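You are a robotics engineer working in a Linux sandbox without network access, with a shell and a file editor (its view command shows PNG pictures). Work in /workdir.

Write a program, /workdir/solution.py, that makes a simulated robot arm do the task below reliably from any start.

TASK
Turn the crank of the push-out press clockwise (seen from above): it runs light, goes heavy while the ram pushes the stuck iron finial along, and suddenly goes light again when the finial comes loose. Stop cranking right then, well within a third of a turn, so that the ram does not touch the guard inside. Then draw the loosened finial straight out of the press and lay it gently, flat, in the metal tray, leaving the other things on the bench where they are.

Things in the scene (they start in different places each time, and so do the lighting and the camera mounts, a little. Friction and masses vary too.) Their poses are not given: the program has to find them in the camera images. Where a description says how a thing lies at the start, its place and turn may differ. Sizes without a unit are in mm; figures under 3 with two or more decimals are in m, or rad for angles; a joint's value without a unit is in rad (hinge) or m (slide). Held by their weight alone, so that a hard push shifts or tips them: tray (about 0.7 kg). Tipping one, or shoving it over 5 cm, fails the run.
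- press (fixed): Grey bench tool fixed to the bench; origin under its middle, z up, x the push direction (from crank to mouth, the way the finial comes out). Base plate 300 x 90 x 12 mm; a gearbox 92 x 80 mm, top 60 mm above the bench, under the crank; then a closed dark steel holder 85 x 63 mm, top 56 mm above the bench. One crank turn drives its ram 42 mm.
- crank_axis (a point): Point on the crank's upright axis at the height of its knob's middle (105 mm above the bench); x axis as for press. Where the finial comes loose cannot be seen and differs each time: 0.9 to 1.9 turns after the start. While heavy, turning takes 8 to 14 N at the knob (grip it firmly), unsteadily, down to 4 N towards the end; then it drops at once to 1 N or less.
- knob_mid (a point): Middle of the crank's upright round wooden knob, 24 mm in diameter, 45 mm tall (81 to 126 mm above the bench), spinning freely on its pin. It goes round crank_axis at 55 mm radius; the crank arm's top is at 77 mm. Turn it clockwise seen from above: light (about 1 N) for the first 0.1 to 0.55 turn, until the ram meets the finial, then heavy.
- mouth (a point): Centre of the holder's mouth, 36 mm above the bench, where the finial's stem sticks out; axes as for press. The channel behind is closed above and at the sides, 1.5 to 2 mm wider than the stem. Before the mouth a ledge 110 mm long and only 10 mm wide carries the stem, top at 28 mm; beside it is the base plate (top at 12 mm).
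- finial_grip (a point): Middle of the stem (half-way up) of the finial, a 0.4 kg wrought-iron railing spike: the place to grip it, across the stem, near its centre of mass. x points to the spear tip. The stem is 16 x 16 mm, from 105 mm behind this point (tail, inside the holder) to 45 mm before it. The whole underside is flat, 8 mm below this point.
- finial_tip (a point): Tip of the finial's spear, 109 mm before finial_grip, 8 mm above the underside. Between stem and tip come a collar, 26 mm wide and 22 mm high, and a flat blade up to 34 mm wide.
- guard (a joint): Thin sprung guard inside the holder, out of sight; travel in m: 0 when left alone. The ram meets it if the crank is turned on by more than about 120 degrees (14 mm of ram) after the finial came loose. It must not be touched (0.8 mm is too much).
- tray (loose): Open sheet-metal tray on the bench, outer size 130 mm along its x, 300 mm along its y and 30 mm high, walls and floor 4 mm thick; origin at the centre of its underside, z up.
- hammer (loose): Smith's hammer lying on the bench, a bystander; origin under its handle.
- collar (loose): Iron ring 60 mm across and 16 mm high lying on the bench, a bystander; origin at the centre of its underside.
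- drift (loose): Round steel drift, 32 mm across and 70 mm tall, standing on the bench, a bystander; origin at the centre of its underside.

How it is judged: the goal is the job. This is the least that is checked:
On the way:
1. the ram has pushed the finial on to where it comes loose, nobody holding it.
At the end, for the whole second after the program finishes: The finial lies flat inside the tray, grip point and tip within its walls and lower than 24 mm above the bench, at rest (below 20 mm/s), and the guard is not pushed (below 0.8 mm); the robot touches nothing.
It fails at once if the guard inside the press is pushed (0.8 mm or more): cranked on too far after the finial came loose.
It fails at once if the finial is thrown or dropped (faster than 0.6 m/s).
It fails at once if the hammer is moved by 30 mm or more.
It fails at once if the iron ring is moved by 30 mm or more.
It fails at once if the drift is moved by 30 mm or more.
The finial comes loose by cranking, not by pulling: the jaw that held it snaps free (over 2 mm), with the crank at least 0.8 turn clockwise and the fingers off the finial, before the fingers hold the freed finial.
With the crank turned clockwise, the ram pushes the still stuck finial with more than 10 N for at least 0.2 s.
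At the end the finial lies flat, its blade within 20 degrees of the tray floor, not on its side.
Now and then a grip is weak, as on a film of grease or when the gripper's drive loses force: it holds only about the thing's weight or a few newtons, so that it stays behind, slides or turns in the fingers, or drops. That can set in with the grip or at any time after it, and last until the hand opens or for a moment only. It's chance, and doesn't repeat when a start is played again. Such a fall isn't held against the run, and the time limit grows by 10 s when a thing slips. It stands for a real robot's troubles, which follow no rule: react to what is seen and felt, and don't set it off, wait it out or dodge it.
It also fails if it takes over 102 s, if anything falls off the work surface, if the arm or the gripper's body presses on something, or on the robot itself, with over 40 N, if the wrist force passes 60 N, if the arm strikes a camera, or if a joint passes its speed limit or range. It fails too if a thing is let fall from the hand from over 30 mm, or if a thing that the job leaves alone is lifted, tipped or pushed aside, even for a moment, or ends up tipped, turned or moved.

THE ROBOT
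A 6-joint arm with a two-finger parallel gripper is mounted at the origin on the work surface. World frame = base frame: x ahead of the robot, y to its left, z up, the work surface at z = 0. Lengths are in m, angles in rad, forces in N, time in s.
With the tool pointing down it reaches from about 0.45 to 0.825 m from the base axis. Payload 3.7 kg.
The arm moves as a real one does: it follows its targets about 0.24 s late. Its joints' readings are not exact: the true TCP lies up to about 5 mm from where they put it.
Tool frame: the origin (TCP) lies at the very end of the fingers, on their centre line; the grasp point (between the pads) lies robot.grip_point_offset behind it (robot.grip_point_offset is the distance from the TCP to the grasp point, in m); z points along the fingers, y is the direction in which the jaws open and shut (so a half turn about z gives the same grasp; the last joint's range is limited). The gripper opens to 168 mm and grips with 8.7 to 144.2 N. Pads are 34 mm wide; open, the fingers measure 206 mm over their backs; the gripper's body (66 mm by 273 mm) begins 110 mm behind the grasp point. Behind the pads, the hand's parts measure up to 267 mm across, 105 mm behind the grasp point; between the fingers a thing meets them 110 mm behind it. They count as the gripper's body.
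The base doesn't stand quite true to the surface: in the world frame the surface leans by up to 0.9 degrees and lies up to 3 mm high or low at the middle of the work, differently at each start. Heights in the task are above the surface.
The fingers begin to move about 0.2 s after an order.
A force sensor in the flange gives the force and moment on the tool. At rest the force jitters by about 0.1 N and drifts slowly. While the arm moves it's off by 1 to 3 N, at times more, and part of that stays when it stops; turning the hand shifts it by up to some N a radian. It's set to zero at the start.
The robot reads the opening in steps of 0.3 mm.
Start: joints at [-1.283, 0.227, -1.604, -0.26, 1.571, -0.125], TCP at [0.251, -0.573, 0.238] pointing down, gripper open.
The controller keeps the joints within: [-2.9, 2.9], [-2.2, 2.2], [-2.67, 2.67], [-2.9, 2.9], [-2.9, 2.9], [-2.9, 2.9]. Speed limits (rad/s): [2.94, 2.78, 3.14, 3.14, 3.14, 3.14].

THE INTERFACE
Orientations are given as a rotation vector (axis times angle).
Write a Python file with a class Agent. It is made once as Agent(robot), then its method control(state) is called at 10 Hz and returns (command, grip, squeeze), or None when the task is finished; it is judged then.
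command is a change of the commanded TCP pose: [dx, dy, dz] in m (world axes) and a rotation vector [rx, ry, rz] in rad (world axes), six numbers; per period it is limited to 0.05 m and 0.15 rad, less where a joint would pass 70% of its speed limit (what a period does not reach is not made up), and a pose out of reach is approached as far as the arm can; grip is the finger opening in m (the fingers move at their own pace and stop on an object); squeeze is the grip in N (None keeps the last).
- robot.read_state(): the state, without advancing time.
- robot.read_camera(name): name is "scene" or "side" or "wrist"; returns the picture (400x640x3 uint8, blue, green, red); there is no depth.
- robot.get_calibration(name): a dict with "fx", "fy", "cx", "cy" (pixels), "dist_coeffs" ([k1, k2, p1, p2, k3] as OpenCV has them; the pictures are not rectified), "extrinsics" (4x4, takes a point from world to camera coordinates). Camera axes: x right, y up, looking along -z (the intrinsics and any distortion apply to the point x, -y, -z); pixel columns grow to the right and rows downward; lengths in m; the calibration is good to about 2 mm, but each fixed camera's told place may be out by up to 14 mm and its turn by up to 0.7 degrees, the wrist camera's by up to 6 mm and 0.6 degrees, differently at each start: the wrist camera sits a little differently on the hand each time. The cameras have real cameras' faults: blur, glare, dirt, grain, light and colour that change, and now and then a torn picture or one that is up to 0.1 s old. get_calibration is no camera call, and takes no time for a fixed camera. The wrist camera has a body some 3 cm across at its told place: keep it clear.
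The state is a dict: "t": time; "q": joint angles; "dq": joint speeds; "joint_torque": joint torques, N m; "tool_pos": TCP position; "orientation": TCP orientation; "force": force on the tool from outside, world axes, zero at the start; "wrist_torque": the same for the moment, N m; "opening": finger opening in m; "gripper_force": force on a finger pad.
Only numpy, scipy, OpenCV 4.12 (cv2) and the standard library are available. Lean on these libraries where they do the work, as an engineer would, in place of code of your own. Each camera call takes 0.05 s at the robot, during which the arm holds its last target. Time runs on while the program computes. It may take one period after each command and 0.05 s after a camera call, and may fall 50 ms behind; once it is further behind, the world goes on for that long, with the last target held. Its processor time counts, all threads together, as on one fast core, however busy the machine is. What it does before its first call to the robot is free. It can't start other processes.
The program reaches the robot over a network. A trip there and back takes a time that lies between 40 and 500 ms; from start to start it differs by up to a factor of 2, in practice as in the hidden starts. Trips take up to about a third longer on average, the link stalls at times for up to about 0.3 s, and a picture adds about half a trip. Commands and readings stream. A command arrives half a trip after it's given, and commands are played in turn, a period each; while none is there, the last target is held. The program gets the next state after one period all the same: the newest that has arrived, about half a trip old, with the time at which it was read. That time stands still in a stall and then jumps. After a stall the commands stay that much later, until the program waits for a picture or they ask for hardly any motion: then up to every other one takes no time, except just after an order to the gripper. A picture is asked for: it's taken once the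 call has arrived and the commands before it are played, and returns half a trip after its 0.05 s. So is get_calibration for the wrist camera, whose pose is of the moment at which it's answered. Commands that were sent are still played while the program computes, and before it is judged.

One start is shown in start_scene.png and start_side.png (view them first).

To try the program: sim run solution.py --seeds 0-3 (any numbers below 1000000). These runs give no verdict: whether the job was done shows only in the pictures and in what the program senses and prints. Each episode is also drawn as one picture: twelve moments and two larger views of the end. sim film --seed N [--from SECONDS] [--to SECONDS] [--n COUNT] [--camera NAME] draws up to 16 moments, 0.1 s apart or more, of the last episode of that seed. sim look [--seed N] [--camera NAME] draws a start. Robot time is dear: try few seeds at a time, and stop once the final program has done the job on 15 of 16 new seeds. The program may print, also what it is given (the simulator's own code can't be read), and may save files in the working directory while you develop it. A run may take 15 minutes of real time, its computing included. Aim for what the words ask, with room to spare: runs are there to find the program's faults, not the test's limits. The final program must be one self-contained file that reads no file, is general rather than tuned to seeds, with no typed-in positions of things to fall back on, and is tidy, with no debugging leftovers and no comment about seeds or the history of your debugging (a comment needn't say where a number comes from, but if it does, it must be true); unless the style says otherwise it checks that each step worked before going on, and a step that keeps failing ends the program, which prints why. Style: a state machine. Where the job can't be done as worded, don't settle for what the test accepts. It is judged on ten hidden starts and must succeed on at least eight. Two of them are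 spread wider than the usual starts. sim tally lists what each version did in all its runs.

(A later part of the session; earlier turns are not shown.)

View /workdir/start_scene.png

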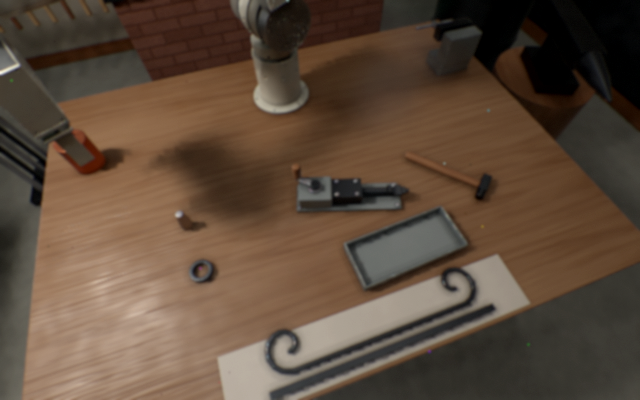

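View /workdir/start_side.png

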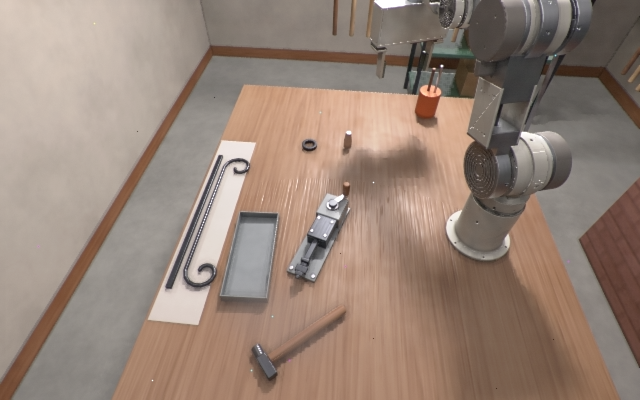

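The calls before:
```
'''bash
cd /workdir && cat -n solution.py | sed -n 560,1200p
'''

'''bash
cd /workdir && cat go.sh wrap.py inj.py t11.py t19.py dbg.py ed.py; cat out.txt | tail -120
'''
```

```text
   560	            yield self.step()
   561	
   562	    def glide(self, goal, yaw=None, speed=0.35):
   563	        """Command a straight move that starts and ends softly; the arm follows it late."""
   564	        start, start_yaw = self.target, self.yaw
   565	        turn = 0.0 if yaw is None else yaw - start_yaw
   566	        distance = np.linalg.norm(goal - start)
   567	        wrist_turn = turn - (neutral_yaw(goal) - neutral_yaw(start))
   568	        periods = int(np.ceil(max(distance / speed, abs(turn) / 1.4, abs(wrist_turn) / 1.7) / PERIOD))
   569	        ramp = int(np.clip(np.sqrt(max(distance, 0.04 * abs(turn))) * 10, 1, 4))
   570	        rate = np.convolve(np.ones(max(ramp, periods)), np.ones(ramp))
   571	        for share in np.cumsum(rate) / rate.sum():
   572	            yield self.step(start + share * (goal - start), start_yaw + share * turn)
   573	
   574	    def settle(self):
   575	        """Wait until the arm stands at its target."""
   576	        for _ in range(25):
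   577	            yield self.step()
   578	            turn = (Rotation.from_rotvec(self.state["orientation"]) * self.orientation.inv()).magnitude()
   579	            still = np.abs(self.state["dq"]).max() < 0.015
   580	            if still and turn < 0.02 and np.linalg.norm(self.position - self.target) < 0.004:
   581	                return
   582	        self.target = self.position
   583	        raise StepFailed("the arm did not reach its target")
   584	
   585	    def move(self, goal, yaw=None, speed=0.35):
   586	        yield from self.glide(goal, yaw, speed)
   587	        yield from self.settle()
   588	
   589	    def rise(self, height):
   590	        if self.target[2] < height:
   591	            yield from self.glide(np.r_[self.target[:2], height], speed=0.2)
   592	
   593	    def close(self, squeeze):
   594	        """Close the fingers and return the opening at which they stop."""
   595	        self.opening, self.squeeze = 0.0, squeeze
   596	        before = self.state["opening"]
   597	        for _ in range(25):
   598	            yield self.step()
   599	            last = [state["opening"] for state in self.recent]
   600	            if np.ptp(last) < 0.0007 and last[-1] < before - 0.002:
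   601	                break
   602	        return self.state["opening"]
   603	
   604	    def release(self, opening):
   605	        self.opening = opening
   606	        for _ in range(25):
   607	            yield self.step()
   608	            if self.state["opening"] > opening - 0.008:
   609	                return
   610	        raise StepFailed("the fingers did not open")
   611	
   612	    def picture(self, camera="wrist"):
   613	        image, calibration = self.robot.read_camera(camera), self.robot.get_calibration(camera)
   614	        if camera != "wrist":
   615	            return View(image, calibration)
   616	        self.update(self.robot.read_state())
   617	        view = View(image, calibration, self.tool, self.state["opening"])
   618	        view.mount(self.mount)
   619	        return view
   620	
   621	
   622	PAD_GIVE = 0.02 * MM      # per newton
   623	
   624	
   625	class Orbit:
   626	    """Kalman estimate of the circle on which the gripped knob lets the hand move.
   627	
   628	    The arm is too stiff and too late to follow the crank by force alone, but the knob drags it
   629	    onto the true circle, so its measured positions show where that circle lies.
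   630	    """
   631	
   632	    def __init__(self, centre):
   633	        self.centre = centre
   634	        # Offsets of the radius (column 0) and the height (column 1), as weights of cos, sin and 1.
   635	        self.offsets = np.zeros((3, 2))
   636	        self.covariance = np.diag([1.5 * MM, 1.5 * MM, 0.5 * MM]) ** 2
   637	        self.trim = 0.0       # of the commanded height, against a steady pull up or down
   638	
   639	    @staticmethod
   640	    def terms(angle):
   641	        return np.array([np.cos(angle), np.sin(angle), 1.0])
   642	
   643	    def angle(self, position):
   644	        d = position - self.centre
   645	        return np.arctan2(d[1] - self.offsets[1, 0], d[0] - self.offsets[0, 0])
   646	
   647	    def point(self, angle):
   648	        shift = np.r_[self.offsets[:2, 0], self.terms(angle) @ self.offsets[:, 1]]
   649	        return self.centre + shift + (CRANK_RADIUS + self.offsets[2, 0]) * heading(angle)
   650	
   651	    def observe(self, position, force):
   652	        angle = self.angle(position)
   653	        miss = position + force * PAD_GIVE - self.point(angle)
   654	        self.trim = np.clip(self.trim + 0.001 * MM * force[2], -2 * MM, 2 * MM)
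   655	        h = self.terms(angle)
   656	        self.covariance += np.eye(3) * (0.05 * MM) ** 2
   657	        gain = self.covariance @ h / (h @ self.covariance @ h + (0.6 * MM) ** 2)
   658	        self.offsets += np.outer(gain, [miss @ heading(angle), miss[2]])
   659	        self.covariance -= np.outer(gain, h @ self.covariance)
   660	
   661	
   662	# ------------------------------------------------------------------------ state machine
   663	
   664	MAX_FAILURES = 4          # of one step
   665	LOOK_HEIGHT, CLEAR_HEIGHT = 0.23, 0.155
   666	KNOB_GRIP_HEIGHT, KNOB_OPENING, KNOB_SQUEEZE = 0.094, 0.056, 22.0
   667	CRANK_STEP = 0.065        # per period
   668	MAX_LEAD = 0.6            # of the commanded crank angle over the measured one
   669	HEAVY = 5.0               # force along the knob's path
   670	LIGHT = 2.8, 3.6          # range of the force below which it is light, higher after a higher load
   671	CRANK_SPRING = 22.0       # force at the knob per rad by which the drive is wound up
   672	EARLIEST_TURNS, LATEST_TURNS = 0.8, 1.98      # between which the finial comes loose
   673	FIRST_SLACK = 1.9         # the jaws may start this far askew, as the first part of the turn is light
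   674	STEM_OPENING = 0.04
   675	TIP_CLEARANCE = 0.0045    # of the fingertips above the finial's underside
   676	STEM_SQUEEZE, LAY_SQUEEZE = 20.0, 10.0
   677	# Least edge scores. The finial's is highest on the ledge, which resembles its stem.
   678	CRANK_SEEN = 0.3
   679	FINIAL_HELD, FINIAL_FOUND, FINIAL_ON_LEDGE = 0.28, 0.35, 0.4
   680	
   681	
   682	class Agent:
   683	    """Each state is a generator method that yields commands and returns the next state's name.
   684	
   685	    survey > measure > take_knob > crank (> unwind > take_knob whenever the wrist's range runs out)
   686	    > find_finial > take_finial > draw > carry > lay_down > inspect > done.
   687	    A knob that slipped is found again by find_knob, a finial that fell by inspect and pick_up;
   688	    topple lays it flat if it has ended up on its side.
   689	    """
   690	
   691	    def __init__(self, robot):
   692	        self.arm = Arm(robot)
   693	        self.name = "survey"
   694	        self.failures = Counter()
   695	        self.heavy_angle = np.inf     # furthest crank angle at which it was felt to be heavy
   696	        self.side = 0                 # how the finial lies: a key of FINIAL_LYING
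   697	        self.nudges = 0
   698	        self.machine = self.run()
   699	
   700	    def control(self, state):
   701	        self.arm.update(state)
   702	        return next(self.machine, None)
   703	
   704	    def run(self):
   705	        self.arm.tare()
   706	        self.home = self.arm.target, self.arm.yaw
   707	        while self.name != "done":
   708	            try:
   709	                self.name = yield from getattr(self, self.name)()
   710	            except StepFailed as failure:
   711	                self.failures[self.name] += 1
   712	                print(f"{self.name} failed: {failure}")
   713	                if self.failures[self.name] >= MAX_FAILURES or failure.retry == "stop":
   714	                    print(f"Stopping: the job is not done, because {failure}.")
   715	                    return
   716	                self.name = failure.retry or self.name
   717	        print("The finial lies in the tray.")
   718	
   719	    # Finding things
   720	
   721	    def survey(self):
   722	        if self.failures:
   723	            yield from self.arm.move(*self.home)
   724	        views = [self.arm.picture("side"), self.arm.picture("scene")]
   725	        (press_score, self.press), (tray_score, self.tray) = find_press_and_tray(views)
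   726	        yield self.arm.step()
   727	        if press_score < 0.35 or tray_score < 0.55:
   728	            raise StepFailed("the fixed cameras do not show the press and the tray")
   729	        return "measure"
   730	
   731	    def measure(self):
   732	        """Look at the press from two opposite hand yaws, which also calibrates the wrist camera."""
   733	        arm, above = self.arm, apply(self.press, (0, 0, LOOK_HEIGHT))
   734	        views = []
   735	        for turn in (np.pi, 0):
   736	            yield from arm.move(above, reachable_yaw(yaw_of(self.press) + turn, above))
   737	            views.append(arm.picture())
   738	            arm.tare()
   739	        mount = find_mount(views)
   740	        if mount is None:
   741	            raise StepFailed("the wrist camera does not show the fingers")
   742	        starts = []
   743	        for view in views:
   744	            view.mount(mount)
   745	            _, T = search([view], PRESS, self.press, 0.04, 0.004, 0.09, 0.03, 2.0)
   746	            starts.append(search([view], PRESS, T, 0.004, MM, 0.02, 0.01, 0.8)[1])
   747	        share, press, arm.mount = fit(views, PRESS, starts, [0.01, 0.01, 0.005, 0.004, 0.004, 0.03], mount)
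   748	        if share < 0.5:
   749	            raise StepFailed("the wrist camera does not show the press", "survey" if self.failures["measure"] else None)
   750	        self.tray = pose(press[:3, 3] - self.press[:3, 3]) @ self.tray
   751	        self.press = press
   752	        self.refine_tray(views)
   753	        self.axis = apply(press, (CRANK_X, 0, 0))
   754	        self.orbit = Orbit(self.axis + KNOB_GRIP_HEIGHT * UP)
   755	        score, self.angle = find_crank_angle(views[0], self.axis)
   756	        if score < CRANK_SEEN:
   757	            raise StepFailed("the crank is not seen")
   758	        self.start_angle = self.angle
   759	        return "take_knob"
   760	
   761	    def refine_tray(self, views):
   762	        score, tray = search(views, TRAY, self.tray, 0.016, 0.002, 0.06, 0.015, 1.0)
   763	        if score > 0.3:
   764	            self.tray = tray
   765	
   766	    # Cranking
   767	
   768	    def find_knob(self):
   769	        arm = self.arm
   770	        if arm.target[2] > self.axis[2] + KNOB_GRIP_HEIGHT - 0.01:
   771	            yield from arm.release(FULLY_OPEN)      # leaves room for the crank to spring back
   772	        yield from arm.rise(self.axis[2] + CLEAR_HEIGHT)
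   773	        arm.opening = FULLY_OPEN
   774	        yield from arm.move(self.axis + 0.2 * UP - 0.04 * heading(arm.yaw))
   775	        score, angle = find_crank_angle(arm.picture(), self.axis)
   776	        if score < CRANK_SEEN:
   777	            raise StepFailed("the crank is not seen")
   778	        self.angle += wrap(angle - self.angle)
   779	        return "take_knob"
   780	
   781	    def take_knob(self):
   782	        """Grip with the jaws along the knob's path and the wrist wound back as far as that allows.
   783	
   784	        The jaws then push the knob directly, and any force across the path is capped by friction.
   785	        """
   786	        arm, knob = self.arm, self.orbit.point(self.angle)
   787	        limit = neutral_yaw(knob) + WRIST_RANGE + FIRST_SLACK * (self.start_angle - self.angle < 0.1)
   788	        self.yaw_offset = np.pi * np.floor((limit - self.angle) / np.pi)
   789	        arm.opening = KNOB_OPENING
   790	        if arm.target[2] > self.axis[2] + KNOB_TOP:
   791	            yield from arm.glide(np.r_[knob[:2], self.axis[2] + CLEAR_HEIGHT], self.crank_yaw())
   792	            yield from arm.move(knob, speed=0.1)
   793	            yield from arm.wait(0.2)
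   794	        else:
   795	            yield from arm.move(knob, self.crank_yaw())
   796	        if np.linalg.norm(arm.force) < 2.5:
   797	            arm.tare()
   798	        if not 0.020 < (yield from arm.close(KNOB_SQUEEZE)) < 0.026:
   799	            raise StepFailed("the fingers did not close on the knob", "find_knob")
   800	        return "crank"
   801	
   802	    def crank_yaw(self):
   803	        return min(self.angle + self.yaw_offset, neutral_yaw(self.orbit.point(self.angle)) + WRIST_RANGE)
   804	
   805	    def turn(self, step):
   806	        """Command to turn crank and hand clockwise by step."""
   807	        self.angle -= step
   808	        return self.arm.step(self.orbit.point(self.angle) + self.orbit.trim * UP, self.crank_yaw())
   809	
   810	    def crank(self):
   811	        """Turn until the crank goes light or the wrist's range is used up."""
   812	        arm, orbit = self.arm, self.orbit
   813	        reached, step, loads, engaged = self.angle, 0.0, [0.0] * 5, False
   814	        for _ in range(200):
   815	            wrist_left = arm.yaw - neutral_yaw(arm.target) + WRIST_RANGE
   816	            if arm.fresh:
   817	                force = arm.force
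   818	                if not 0.019 < arm.state["opening"] < 0.027:
   819	                    raise StepFailed("the knob slipped", "find_knob")
   820	                if np.linalg.norm(force) > 45:
   821	                    raise StepFailed("the crank binds", "find_knob")
   822	                orbit.observe(arm.position, force)
   823	                reached = self.angle + wrap(orbit.angle(arm.position) - self.angle)
   824	                turns = (self.start_angle - reached) / TURN
   825	                loads.append(force @ heading(reached + np.pi / 2))
   826	                light = np.clip(0.35 * np.median(loads[-8:-3]), *LIGHT)
   827	                if min(loads[-3:]) > (light if engaged else HEAVY):
   828	                    engaged, self.heavy_angle = True, min(reached, self.heavy_angle)
   829	                if turns > EARLIEST_TURNS and np.isinf(self.heavy_angle):
   830	                    raise StepFailed("the crank never went heavy", "stop")
   831	                # After a new grip the crank is light until it is back where it was last heavy.
   832	                wound_again = len(loads) > 8 and reached < self.heavy_angle - 0.1
   833	                due_heavy = turns > EARLIEST_TURNS and (engaged or wound_again)
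   834	                if (due_heavy and max(loads[-3:]) < light) or turns > LATEST_TURNS:
   835	                    return "find_finial"
   836	                if wrist_left < 0.02 and reached - self.angle < 0.12 and not (due_heavy and loads[-1] < light):
   837	                    self.wound_up = max(np.mean(loads[-3:]), 0) / CRANK_SPRING
   838	                    return "unwind"
   839	            step = np.clip(min(step + 0.02, MAX_LEAD - (reached - self.angle), 0.6 * wrist_left), 0, CRANK_STEP)
< truncated lines 281-340 >
...0.007):
   900	            distance = tail_goal - self.tail_from_mouth()[0]
   901	            if distance < 0.003:
   902	                continue
   903	            yield from self.pull(distance)
   904	            expected = arm.tool @ self.held
   905	            score, self.finial = self.look_again(lambda view: find_finial_in_press(view, self.press))
   906	            if score < FINIAL_HELD:
   907	                self.finial = expected
   908	                raise StepFailed("the finial left the ledge", "inspect")
   909	            if abs(local(expected, self.finial[:3, 3])[0]) > 0.004 and self.tail_from_mouth()[0] < -0.003:
   910	                yield from arm.release(STEM_OPENING)
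   911	                raise StepFailed("the finial slid in the fingers", "take_finial")
   912	            self.held = np.linalg.inv(arm.tool) @ self.finial
   913	        if self.tail_from_mouth()[0] < 0.003:
   914	            raise StepFailed("the finial's tail is not out of the holder")
   915	        return "carry"
   916	
   917	    def tail_from_mouth(self):
   918	        return local(self.press, apply(self.finial, (-TAIL, 0, 0))) - (MOUTH_X, 0, STEM_HEIGHT)
   919	
   920	    def look_again(self, finder):
   921	        """Run a finial finder on a wrist picture, and on a second one in case the first was torn."""
   922	        found = finder(self.arm.picture())
   923	        return found if found[0] >= FINIAL_HELD else finder(self.arm.picture())
   924	
   925	    def pull(self, distance):
   926	        """Move along the press, giving way sideways and upwards to the channel."""
   927	        arm, along, sideways = self.arm, self.press[:3, 0], self.press[:3, 1]
   928	        strain = arm.position + arm.force * PAD_GIVE - arm.target
   929	        yield arm.step(arm.target + (strain @ sideways) * sideways)
   930	        step = 0.0
   931	        while distance > 0:
   932	            drag = -arm.force @ along
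   933	            across = arm.force + drag * along
   934	            if drag > min(12 + np.linalg.norm(across), 25):
   935	                yield from arm.release(STEM_OPENING)
   936	                raise StepFailed("the finial is still stuck", "find_knob")
   937	            step = min(step + 0.4 * MM, 3 * MM, distance)
   938	            distance -= step
   939	            yield arm.step(arm.target + step * along + np.clip(across + WEIGHT / 2 * UP, -15, 15) * 0.004 * MM)
   940	        yield from arm.settle()
   941	
   942	    # Laying it in the tray
   943	
   944	    def obstacle_heights(self, points, margin):
   945	        """World height of the press, the crank or the tray near each point."""
   946	        crank = pose(self.axis, self.angle)
   947	        things = (PRESS, self.press), (CRANK, crank), (TRAY, self.tray)
   948	        return np.max([model.heights(T, points, margin) for model, T in things], 0)
   949	
   950	    def knob_crowding(self, T):
   951	        """How far the knob is inside a safe margin round the gripper's body, with the hand low down at T."""
   952	        knob = self.axis + CRANK_RADIUS * heading(self.angle)
   953	        return max(0.025 - (np.abs(local(T, knob)[:2]) - BODY_HALF).max(), 0)
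   954	
   955	    def tray_place(self):
   956	        """Pose for the finial in the tray, near its middle but with the gripper's body clear of the knob."""
   957	        flip = np.pi * (self.tray[:3, 0] @ self.finial[:3, 0] < 0)
   958	        shifts = grid(span(0.02, 0.01), span(0.01, 0.01), [TRAY_FLOOR + STEM_HALF])
   959	        return min((self.tray @ pose(shift, flip) for shift in shifts),
   960	                   key=lambda T: 5 * self.knob_crowding(T) + np.linalg.norm(T[:2, 3] - self.tray[:2, 3]))
   961	
   962	    def route(self, goal, turn):
   963	        """Waypoints to the goal and the height for the finial's underside: the lower of two ways."""
   964	        start, yaw = self.finial[:3, 3], yaw_of(self.finial)
   965	        aside = start + self.press[:3, 1] * ((goal - start) @ self.press[:3, 1])
   966	
   967	        def height(way):
   968	            ends = [apply(pose(start + (way[0] - start) * s, yaw + turn * s), [(-TAIL, 0, 0), (TIP, 0, 0)])
   969	                    for s in np.linspace(0, 1, 12)]
   970	            ends += [ends[-1] + (goal - way[0]) * s for s in np.linspace(0, 1, 12)]
   971	            swept = np.concatenate([np.linspace(tail, tip, 15) for tail, tip in ends])
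   972	            outside_holder = np.linalg.norm(swept - apply(self.press, (MOUTH_X, 0, STEM_HEIGHT)), axis=1) > 0.03
   973	            return max(self.obstacle_heights(swept[outside_holder], 0.015).max() + 0.022, self.press[2, 3] + 0.06)
   974	
   975	        way = min(([goal], [aside, goal]), key=height)
   976	        return way, height(way)
   977	
   978	    def holding(self):
   979	        return self.arm.state["opening"] > 0.011
   980	
   981	    def watch(self, motion):
   982	        """Run a motion with the finial in the hand, and break it off if the fingers lose it."""
   983	        for command in motion:
   984	            yield command
   985	            self.finial = self.arm.tool @ self.held
   986	            if self.arm.force[2] < -0.6 * WEIGHT:
   987	                self.last_felt = self.finial
   988	            if not self.holding():
   989	                raise self.lost("the finial slipped out of the fingers")
   990	
   991	    def lost(self, why):
   992	        self.finial = self.last_felt
   993	        return StepFailed(why, "inspect")
   994	
   995	    def droop(self):
   996	        """How far the lower end of the finial hangs below the underside at the grip point."""
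   997	        return TIP * abs(self.finial[2, 0]) + BLADE_OVERHANG * abs(self.side)
   998	
   999	    def carry(self):
  1000	        arm = self.arm
  1001	        self.last_felt = self.finial
  1002	        place = self.tray_place()
  1003	        turn = wrap(yaw_of(place) - yaw_of(self.finial))
  1004	        way, height = self.route(place[:3, 3], turn)
  1005	        lift = max(height + STEM_HALF + self.droop() - self.finial[2, 3], 0.015)
  1006	        start = arm.target
  1007	        for command in self.watch(arm.glide(start + lift * UP, speed=0.06)):
  1008	            yield command
  1009	            if arm.force[2] < -3 * WEIGHT:
  1010	                yield from arm.move(start, speed=0.06)
  1011	                raise self.lost("the finial is caught")
  1012	        yaw = arm.yaw + turn
  1013	        offset = apply(pose(yaw=turn), arm.position - self.finial[:3, 3])
  1014	        for point in way:
  1015	            yield from self.watch(arm.glide(np.r_[(point + offset)[:2], arm.target[2]], yaw, speed=0.16))
  1016	        yield from self.watch(arm.settle())
  1017	        return "lay_down"
  1018	
  1019	    def lay_down(self):
  1020	        """Lower the finial until the tray carries it. The grip is eased, so that it can swing flat and give."""
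  1021	        arm = self.arm
  1022	        score, seen = self.look_again(lambda view: find_held_finial(view, self.finial, self.side))
  1023	        floor = arm.position[2] - (self.finial[2, 3] - STEM_HALF) + self.tray[2, 3] + TRAY_FLOOR
  1024	        droop = 0.04
  1025	        if score >= FINIAL_HELD:
  1026	            droop = max(TIP * abs(seen[2, 0]) - 0.007, 0) + BLADE_OVERHANG * abs(self.side)
  1027	            slid = (seen[:3, 3] - self.finial[:3, 3]) * (1, 1, 0)
  1028	            if np.linalg.norm(slid) > 0.006:
  1029	                yield from self.watch(arm.glide(arm.target - slid, speed=0.1))
  1030	        elif arm.force[2] > -0.4 * WEIGHT:
  1031	            raise self.lost("the finial is neither seen nor felt in the hand")
  1032	        # The floor's height is only good to a centimetre or so, hence the long slow part.
  1033	        yield from self.watch(arm.glide(np.r_[arm.target[:2], min(floor + 0.024 + droop, arm.target[2])], speed=0.08))
  1034	        arm.squeeze = LAY_SQUEEZE
  1035	        yield from self.watch(arm.settle())
  1036	        while self.holding() and arm.target[2] > floor - 0.012:
  1037	            if arm.force[2] > (3.0 if arm.position[2] > floor + 0.007 else 0.5):
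  1038	                break
  1039	            step = np.interp(arm.target[2] - floor, (0.004, 0.008, 0.02, 0.03), (0.35, 0.55, 0.65, 1.5)) * MM
  1040	            yield arm.step(arm.target - step * UP)
  1041	        if arm.position[2] > floor + 0.021 and self.holding():
  1042	            arm.squeeze = STEM_SQUEEZE
  1043	            yield from arm.move(arm.target + 0.03 * UP, speed=0.06)
  1044	            self.finial = arm.tool @ self.held
  1045	            raise StepFailed("the finial met something above the tray's floor")
  1046	        if self.side and self.holding():
  1047	            self.finial = pose((arm.tool @ self.held)[:3, 3], yaw_of(self.finial))
  1048	            return "topple"
  1049	        return "inspect"
  1050	
  1051	    def inspect(self):
  1052	        """Let go, and see from above where and how the finial lies."""
  1053	        arm, wider = self.arm, self.failures["inspect"]
  1054	        yield from self.withdraw(self.press[2, 3] + CLEAR_HEIGHT)
  1055	        arm.opening = FULLY_OPEN
  1056	        above = np.r_[self.finial[:2, 3], self.press[2, 3] + 0.2 + 0.05 * wider]
  1057	        above += 0.02 * (wider - 0.5) * heading(arm.yaw)
  1058	        yield from arm.move(above)
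  1059	        views = [arm.picture()]
  1060	        self.refine_tray(views)
  1061	        if self.seen_flat_in_tray(views):
  1062	            return "done"
  1063	        yield from arm.move(above + 0.08 * self.sidestep(above))
  1064	        views.append(arm.picture())
  1065	        reach, swing = 0.11 + 0.03 * wider, 0.9 + 0.3 * wider
  1066	        score, found, side = find_fallen_finial(views, self.finial, self.press, self.tray, reach, swing)
  1067	        if score < FINIAL_FOUND:
  1068	            raise StepFailed("the finial is not seen")
  1069	        self.finial, self.side = found, side
  1070	        tail = self.tail_from_mouth()
  1071	        if not side and tail[0] < -0.004 and abs(tail[1]) < 0.006 and abs(tail[2]) < 0.02:
  1072	            return "take_finial"
  1073	        if not self.in_tray(found):
  1074	            return "pick_up"
  1075	        return "topple" if side else "done"
  1076	
  1077	    def withdraw(self, height):
  1078	        arm = self.arm
  1079	        if arm.state["opening"] < 0.03:
  1080	            yield from arm.release(0.032)
  1081	            yield from arm.glide(arm.target + 0.025 * UP, speed=0.06)
  1082	        yield from arm.rise(height)
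  1083	
  1084	    def seen_flat_in_tray(self, views):
  1085	        """Whether the finial lies flat in the tray close to where it was let go."""
  1086	        near = pose((*self.finial[:2, 3], self.tray[2, 3] + TRAY_FLOOR + STEM_HALF), yaw_of(self.finial))
  1087	        nearby = grid(span(0.003, MM), span(0.003, MM), span(0.009, 0.003))
  1088	        found = []
  1089	        for side, model in FINIAL_LYING.items():
  1090	            _, T = search(views, model, near, 0.027, 0.003, 0.09, 0.03, 1.5)
  1091	            found.append((*match(views, model, [T @ pose(yaw=a) for a in span(0.02, 0.01)], nearby, 0.8), side))
  1092	        score, T, side = max(found, key=first)
  1093	        return score > FINIAL_FOUND and not side and self.in_tray(T)
  1094	
  1095	    def sidestep(self, position):
  1096	        """Direction across the hand, towards the middle of the arm's reach, for a second view."""
  1097	        across = heading(self.arm.yaw + np.pi / 2)
  1098	        return min((across, -across), key=lambda d: abs(np.linalg.norm((position + 0.08 * d)[:2]) - 0.62))
  1099	
  1100	    def in_tray(self, finial):
  1101	        ends = local(self.tray, apply(finial, [(-TAIL, 0, 0), (TIP, 0, 0)]))
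  1102	        level = np.ptp(ends[:, 2]) < 0.016 and ends[:, 2].mean() < 0.028
  1103	        return level and (np.abs(ends[:, :2]) < TRAY_INSIDE).all()
  1104	
  1105	    def pick_up(self):
  1106	        """Grip a tipped or fallen finial where the fingers reach furthest down its stem, near its middle."""
  1107	        arm, frame = self.arm, pose(self.finial[:3, 3], yaw_of(self.finial))
  1108	        options = []
  1109	        for along, opening in product(np.arange(-0.04, 0.027, 0.002), (0.026, 0.034)):
  1110	            centre = apply(self.finial, (along, 0, 0))
  1111	            sides = np.linspace(opening / 2, opening / 2 + 0.019, 5)
  1112	            fingers = apply(frame, grid(along + np.linspace(-0.017, 0.017, 9), np.r_[sides, -sides]))
  1113	            tips = max(centre[2] - STEM_HALF, self.obstacle_heights(fingers, 0.002).max()) + TIP_CLEARANCE
  1114	            depth = centre[2] + STEM_HALF - tips
  1115	            crowding = self.knob_crowding(frame @ pose((along, 0, 0)))
  1116	            merit = min(depth, 0.010) - 0.05 * abs(along) + 0.1 * opening - 0.1 * crowding
  1117	            feel = np.clip(self.obstacle_heights(fingers, 0.005).max() + 0.003 - tips, 0.006, 0.016)
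  1118	            options.append((merit, depth, np.r_[centre[:2], tips], opening, feel))
  1119	        _, depth, place, opening, feel = max(options, key=first)
  1120	        if depth < 0.004:
  1121	            raise StepFailed("the finial lies where the fingers cannot reach round it", "inspect")
  1122	        arm.opening = opening
  1123	        yield from arm.move(np.r_[place[:2], self.press[2, 3] + CLEAR_HEIGHT], grasp_yaw(self.finial))
  1124	        yield from self.grip_stem(place, opening, feel)
  1125	        tail = self.tail_from_mouth()
  1126	        if -0.02 < tail[0] < 0.005 and abs(tail[1]) < 0.04 and self.finial[:3, 0] @ self.press[:3, 0] > 0.9:
  1127	            yield arm.step(arm.target + MM * UP)
  1128	            yield from self.pull(0.008 - tail[0])
  1129	            self.finial = arm.tool @ self.held
  1130	        return "carry"
  1131	
  1132	    def topple(self):
  1133	        """Nudge the blade's upper edge with the closed fingers, so that the finial rolls onto its underside."""
  1134	        arm = self.arm
  1135	        self.nudges += 1
  1136	        if self.nudges > MAX_FAILURES:
  1137	            raise StepFailed("the finial stays on its side", "stop")
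  1138	        yield from self.withdraw(self.tray[2, 3] + 0.06)
  1139	        arm.opening = 0.0
  1140	        top = self.finial[:3, 1] * self.side
  1141	        start = apply(self.finial, (BLADE_X, 0, 0)) + 0.029 * top + 0.011 * UP
  1142	        start[2] = max(start[2], self.obstacle_heights(start + np.outer(span(0.02, 0.004), top), 0.002).max() + 0.004)
  1143	        yield from arm.move(np.r_[start[:2], arm.target[2]], grasp_yaw(self.finial))
  1144	        yield from arm.glide(start, speed=0.08)
  1145	        yield from arm.glide(start - 0.022 * top, speed=0.03)
  1146	        yield from arm.settle()
  1147	        yield from arm.rise(self.tray[2, 3] + 0.06)
  1148	        return "inspect"
```

```text
cat solution.py wrap.py $2 > run.py; sim run run.py --seeds $1 | tee out.txt | grep -v drawn

import pickle as _pk, time as _tm
_A=Agent
class _R:
    def __init__(s,r): s.r=r; s.pics=[]; s.grip_point_offset=r.grip_point_offset
    def read_camera(s,n): s.im=s.r.read_camera(n); return s.im
    def get_calibration(s,n):
        c=s.r.get_calibration(n); s.pics.append((n,s.im,c,s.r.read_state())); return c
    def read_state(s): return s.r.read_state()
class Agent(_A):
    def __init__(s,robot):
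        s._r=_R(robot); s._log=[]; _A.__init__(s,s._r); s._id='%d'%(_tm.time_ns()//1000%10**10); s._last=None
    def control(s,st):
        try: out=_A.control(s,st)
        except Exception:
            s._dump(); raise
        s._log.append((s.name,st,s.arm.target.copy(),s.arm.opening,s.arm.squeeze,s.arm.force.copy(),(s.orbit.centre+np.r_[s.orbit.offsets[:2,0],0]) if hasattr(s,'orbit') else np.zeros(3)))
        if s.name!=s._last: print('[%.1f %s]'%(st['t'],s.name),end=' '); s._last=s.name

        if s.name=='find_finial' and not hasattr(s,'_o'): s._o=1; print('{turns %.2f over %.0f deg, orbit %s}'%((s.start_angle-s.heavy_angle)/TURN,np.degrees(s.heavy_angle-s.angle),(s.orbit.offsets[:,0]*1e3).round(1)),end=' ')
        if len(s._log)==1: print('LOG',s._id)
        if out is None or len(s._log)%20==0: s._dump(out is None or len(s._r.pics)!=getattr(s,'_n',0))
        return out
    def _dump(s,pics=True):
        _pk.dump((s._log,{k:v for k,v in s.__dict__.items() if isinstance(v,(np.ndarray,float,int,dict)) and k[0]!='_' and k not in('states','tries')},s.arm.mount),open('log/%s.pkl'%s._id,'wb'))
        if pics: _pk.dump(s._r.pics,open('log/%s.pic'%s._id,'wb')); s._n=len(s._r.pics)

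def _spy(name,fmt):
    f=globals()[name]
    def g(*a,**k):
        r=f(*a,**k); print('<%s %s>'%(name[5:] or name,fmt(r)),end=' '); return r
    globals()[name]=g
for _n in ('find_crank_angle','find_finial_in_press','find_held_finial','find_fallen_finial'): _spy(_n,lambda r:'%.2f'%r[0]+(' side %d'%r[2] if len(r)>2 else ''))
_spy('find_mount',lambda r:r if r is None else (r[:3]*1e3).round(1))
_spy('find_press_and_tray',lambda r:'%.2f %.2f'%(r[0][0],r[1][0]))

_B=Agent
class Agent(_B):
    def draw(s):
        if hasattr(s,'_r0'): return (yield from _B.draw(s))
        s._r0=1; a=s.arm; print('!!ROLL',end=' ')
        yield a.step(a.target+.0007*UP)
        yield from s.pull(0.003-s.tail_from_mouth()[0])
        yield from a.move(a.target+.0062*s.press[:3,1]-.0004*UP,speed=.02)
        yield from a.release(.07)
        yield from a.wait(.5)
        return 'find_finial'
from dbg import *
from pl import load
import pickle,time
np.set_printoptions(precision=3,suppress=True,linewidth=150)
def views(i):
    L=pickle.load(open(f'log/{i}.pic','rb'));m=pickle.load(open(f'log/{i}.pkl','rb'))[2];V=[]
    for l in L:
        if l[0]=='wrist':
            v=View(l[1],l[2],twist(np.r_[l[3]['tool_pos'],l[3]['orientation']]),l[3]['opening']);v.mount(m);v.t=l[3]['t'];V.append(v)
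    return V
if __name__=='__main__':
  O=[]
  for i,t in (('1903879654',53.6),('1903815026',48.3),('1903791626',51.1)):
    D,ex=load(i);V=[v for v in views(i) if v.t<t];P=ex['press'];print([round(v.t,1) for v in V])
    t0=time.time();s,T=find_fallen_finial(V[-2:],P@pose((.12,0,.036)),P[2,3]);print(s,np.linalg.inv(P)@T,time.time()-t0)
    O+=[draw(V[-3],[(PRESS,P)])[:700,300:1000]]+[draw(v,[(FINIAL,T),(PRESS,P)])[:700,300:1000] for v in V[-2:]]
  tile(O,3)
  D,ex=load('1903879654');m=(D['t']>45.8)&(D['t']<49);print(np.c_[D['t'],D['gripper_force'],D['opening']*1e3,D['force']][m])
from t11 import *
import solution as S,glob
om=max
def spy(a,**k):
    a=list(a)
    if a and isinstance(a[0],tuple) and len(a[0])==3: print('  ',{s:sorted(round(float(x[0]),2) for x in a if x[2]==s)[::-1] for s in(0,1,-1)})
    return om(a,**k)
S.max=lambda *a,**k: spy(a[0],**k) if len(a)==1 else om(*a,**k)
O=[]
C=[('2781363650',45,47),('2781363650',51,59),('2781456427',55,60.5),('2781456427',69,74),('2781213657',61,66),('2215071851',58,63),('2215081875',37,42),('2215149851',39,44)]
for i,a,b in C:
    D,ex=load(i);P=ex['press'];W=[v for v in views(i) if a<v.t<b][:2];t=time.process_time()
    s,T,side=find_fallen_finial(W,pose(W[0].tool[:3,3]+.015*W[0].tool[:3,0],yaw_of(W[0].tool)),P,ex["tray"],.11,.9);print(i,len(W),'%.2f'%s,side,local(P,T[:3,3]),T[2,:3],'%.1f s'%(time.process_time()-t))
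    O.append(draw(W[0],[(FINIAL_LYING[side],T)])[:660,400:900])
tile(O,4)
import cv2,numpy as np
from solution import *
def draw(v,items,k=2):
    im=cv2.resize(v.image,None,fx=k,fy=k,interpolation=cv2.INTER_CUBIC)
    for m,T in items:
        p,n=v.outline(m,T)
        for u in v.project(apply(T,p)): cv2.circle(im,tuple(int(round(c)) for c in (u+.5)*k-.5),1,(0,255,0),-1)
    return im
def tile(I,c):
    I=list(I)+[I[0]*0]*(-len(I)%c)
    cv2.imwrite('m.png',np.vstack([np.hstack(I[i:i+c]) for i in range(0,len(I),c)]))
s=open('solution.py').read()
def rep(a,b):
    global s
    assert s.count(a)==1,a
    s=s.replace(a,b)
def between(a,b,new):
    global s
    i=s.index(a);j=s.index(b,i);s=s[:i]+new+s[j:]
def save(): open('solution.py','w').write(s)
seed 1: ran (88.67 s, 5.1 s of it while the program computed)
  peaks (forces smoothed over 0.04 s; joint_speed as a share of its limit): {'wrist_N': 25.97, 'joint_speed': 0.5}
  printed:
    <press_and_tray 0.78 1.06> [0.0 survey] LOG 3195121369
    [0.8 measure] <mount [-2.9 -4.8  0.7]> <crank_angle 0.68> [7.5 take_knob] [11.2 crank] [21.7 find_finial] {turns 1.00 over 25 deg, orbit [1.7 0.1 0.7]} <finial_in_press 0.57> [27.0 take_finial] !!ROLL [30.4 draw] [34.6 find_finial] <finial_in_press 0.30> find_finial failed: the finial is not seen on the ledge
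    [36.4 inspect] <fallen_finial 0.52 side 1> [39.4 pick_up] [51.6 carry] carry failed: the finial slipped out of the fingers
    [52.2 inspect] <fallen_finial 0.55 side 1> [56.7 pick_up] [69.0 carry] <held_finial 0.58> [74.7 lay_down] [80.1 topple] [84.1 inspect] The finial lies in the tray.
    [86.9 done] 
seed 3: ran (90.24 s, 9.45 s of it while the program computed)
  peaks (forces smoothed over 0.04 s; joint_speed as a share of its limit): {'wrist_N': 24.4, 'joint_speed': 0.46}
  printed:
    <press_and_tray 0.69 1.06> [0.0 survey] LOG 3195070806
    [0.8 measure] <mount [-0.2 -0.5 -0.3]> <crank_angle 0.67> [7.0 take_knob] [11.1 crank] [21.9 find_finial] {turns 1.02 over 25 deg, orbit [-0.6  0.6  0.3]} <finial_in_press 0.62> [27.7 take_finial] !!ROLL [31.2 draw] [35.6 find_finial] <finial_in_press 0.22> find_finial failed: the finial is not seen on the ledge
    [37.5 inspect] <fallen_finial 0.46 side 1> [40.8 pick_up] pick_up failed: the fingers did not close on the stem
    [50.0 inspect] <fallen_finial 0.47 side 1> [53.5 pick_up] pick_up failed: the fingers did not close on the stem
    [62.6 inspect] <fallen_finial 0.49 side 1> [66.2 pick_up] pick_up failed: the fingers did not close on the stem
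    [75.5 inspect] <fallen_finial 0.48 side 1> [79.3 pick_up] pick_up failed: the fingers did not close on the stem
    Stopping: the job is not done, because the fingers did not close on the stem.
seed 101: ran (96.75 s, 9.72 s of it while the program computed)
  peaks (forces smoothed over 0.04 s; joint_speed as a share of its limit): {'wrist_N': 28.78, 'joint_speed': 0.44}
  printed:
    <press_and_tray 0.65 1.01> [0.0 survey] LOG 3195172333
    [0.8 measure] <mount [-2.9  0.2 -0.1]> <crank_angle 0.62> [7.5 take_knob] [11.7 crank] [22.1 unwind] [23.4 take_knob] [27.6 crank] [29.4 find_finial] {turns 1.07 over 29 deg, orbit [-1.4  1.4 -1.6]} <finial_in_press 0.56> [33.4 take_finial] !!ROLL [36.9 draw] [41.0 find_finial] <finial_in_press 0.24> find_finial failed: the finial is not seen on the ledge
    [42.9 inspect] <fallen_finial 0.45 side 1> [46.2 pick_up] pick_up failed: the fingers did not close on the stem
    [55.7 inspect] <fallen_finial 0.46 side 1> [59.4 pick_up] pick_up failed: the fingers did not close on the stem
    [68.7 inspect] <fallen_finial 0.46 side 1> [72.4 pick_up] pick_up failed: the fingers did not close on the stem
    [81.9 inspect] <fallen_finial 0.46 side 1> [85.7 pick_up] pick_up failed: the fingers did not close on the stem
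    Stopping: the job is not done, because the fingers did not close on the stem.
seed 1 drawn, picture: /workdir/pics/film_61_1.png
seed 3 drawn, picture: /workdir/pics/film_61_3.png
seed 101 drawn, picture: /workdir/pics/film_61_101.png
3 run
```

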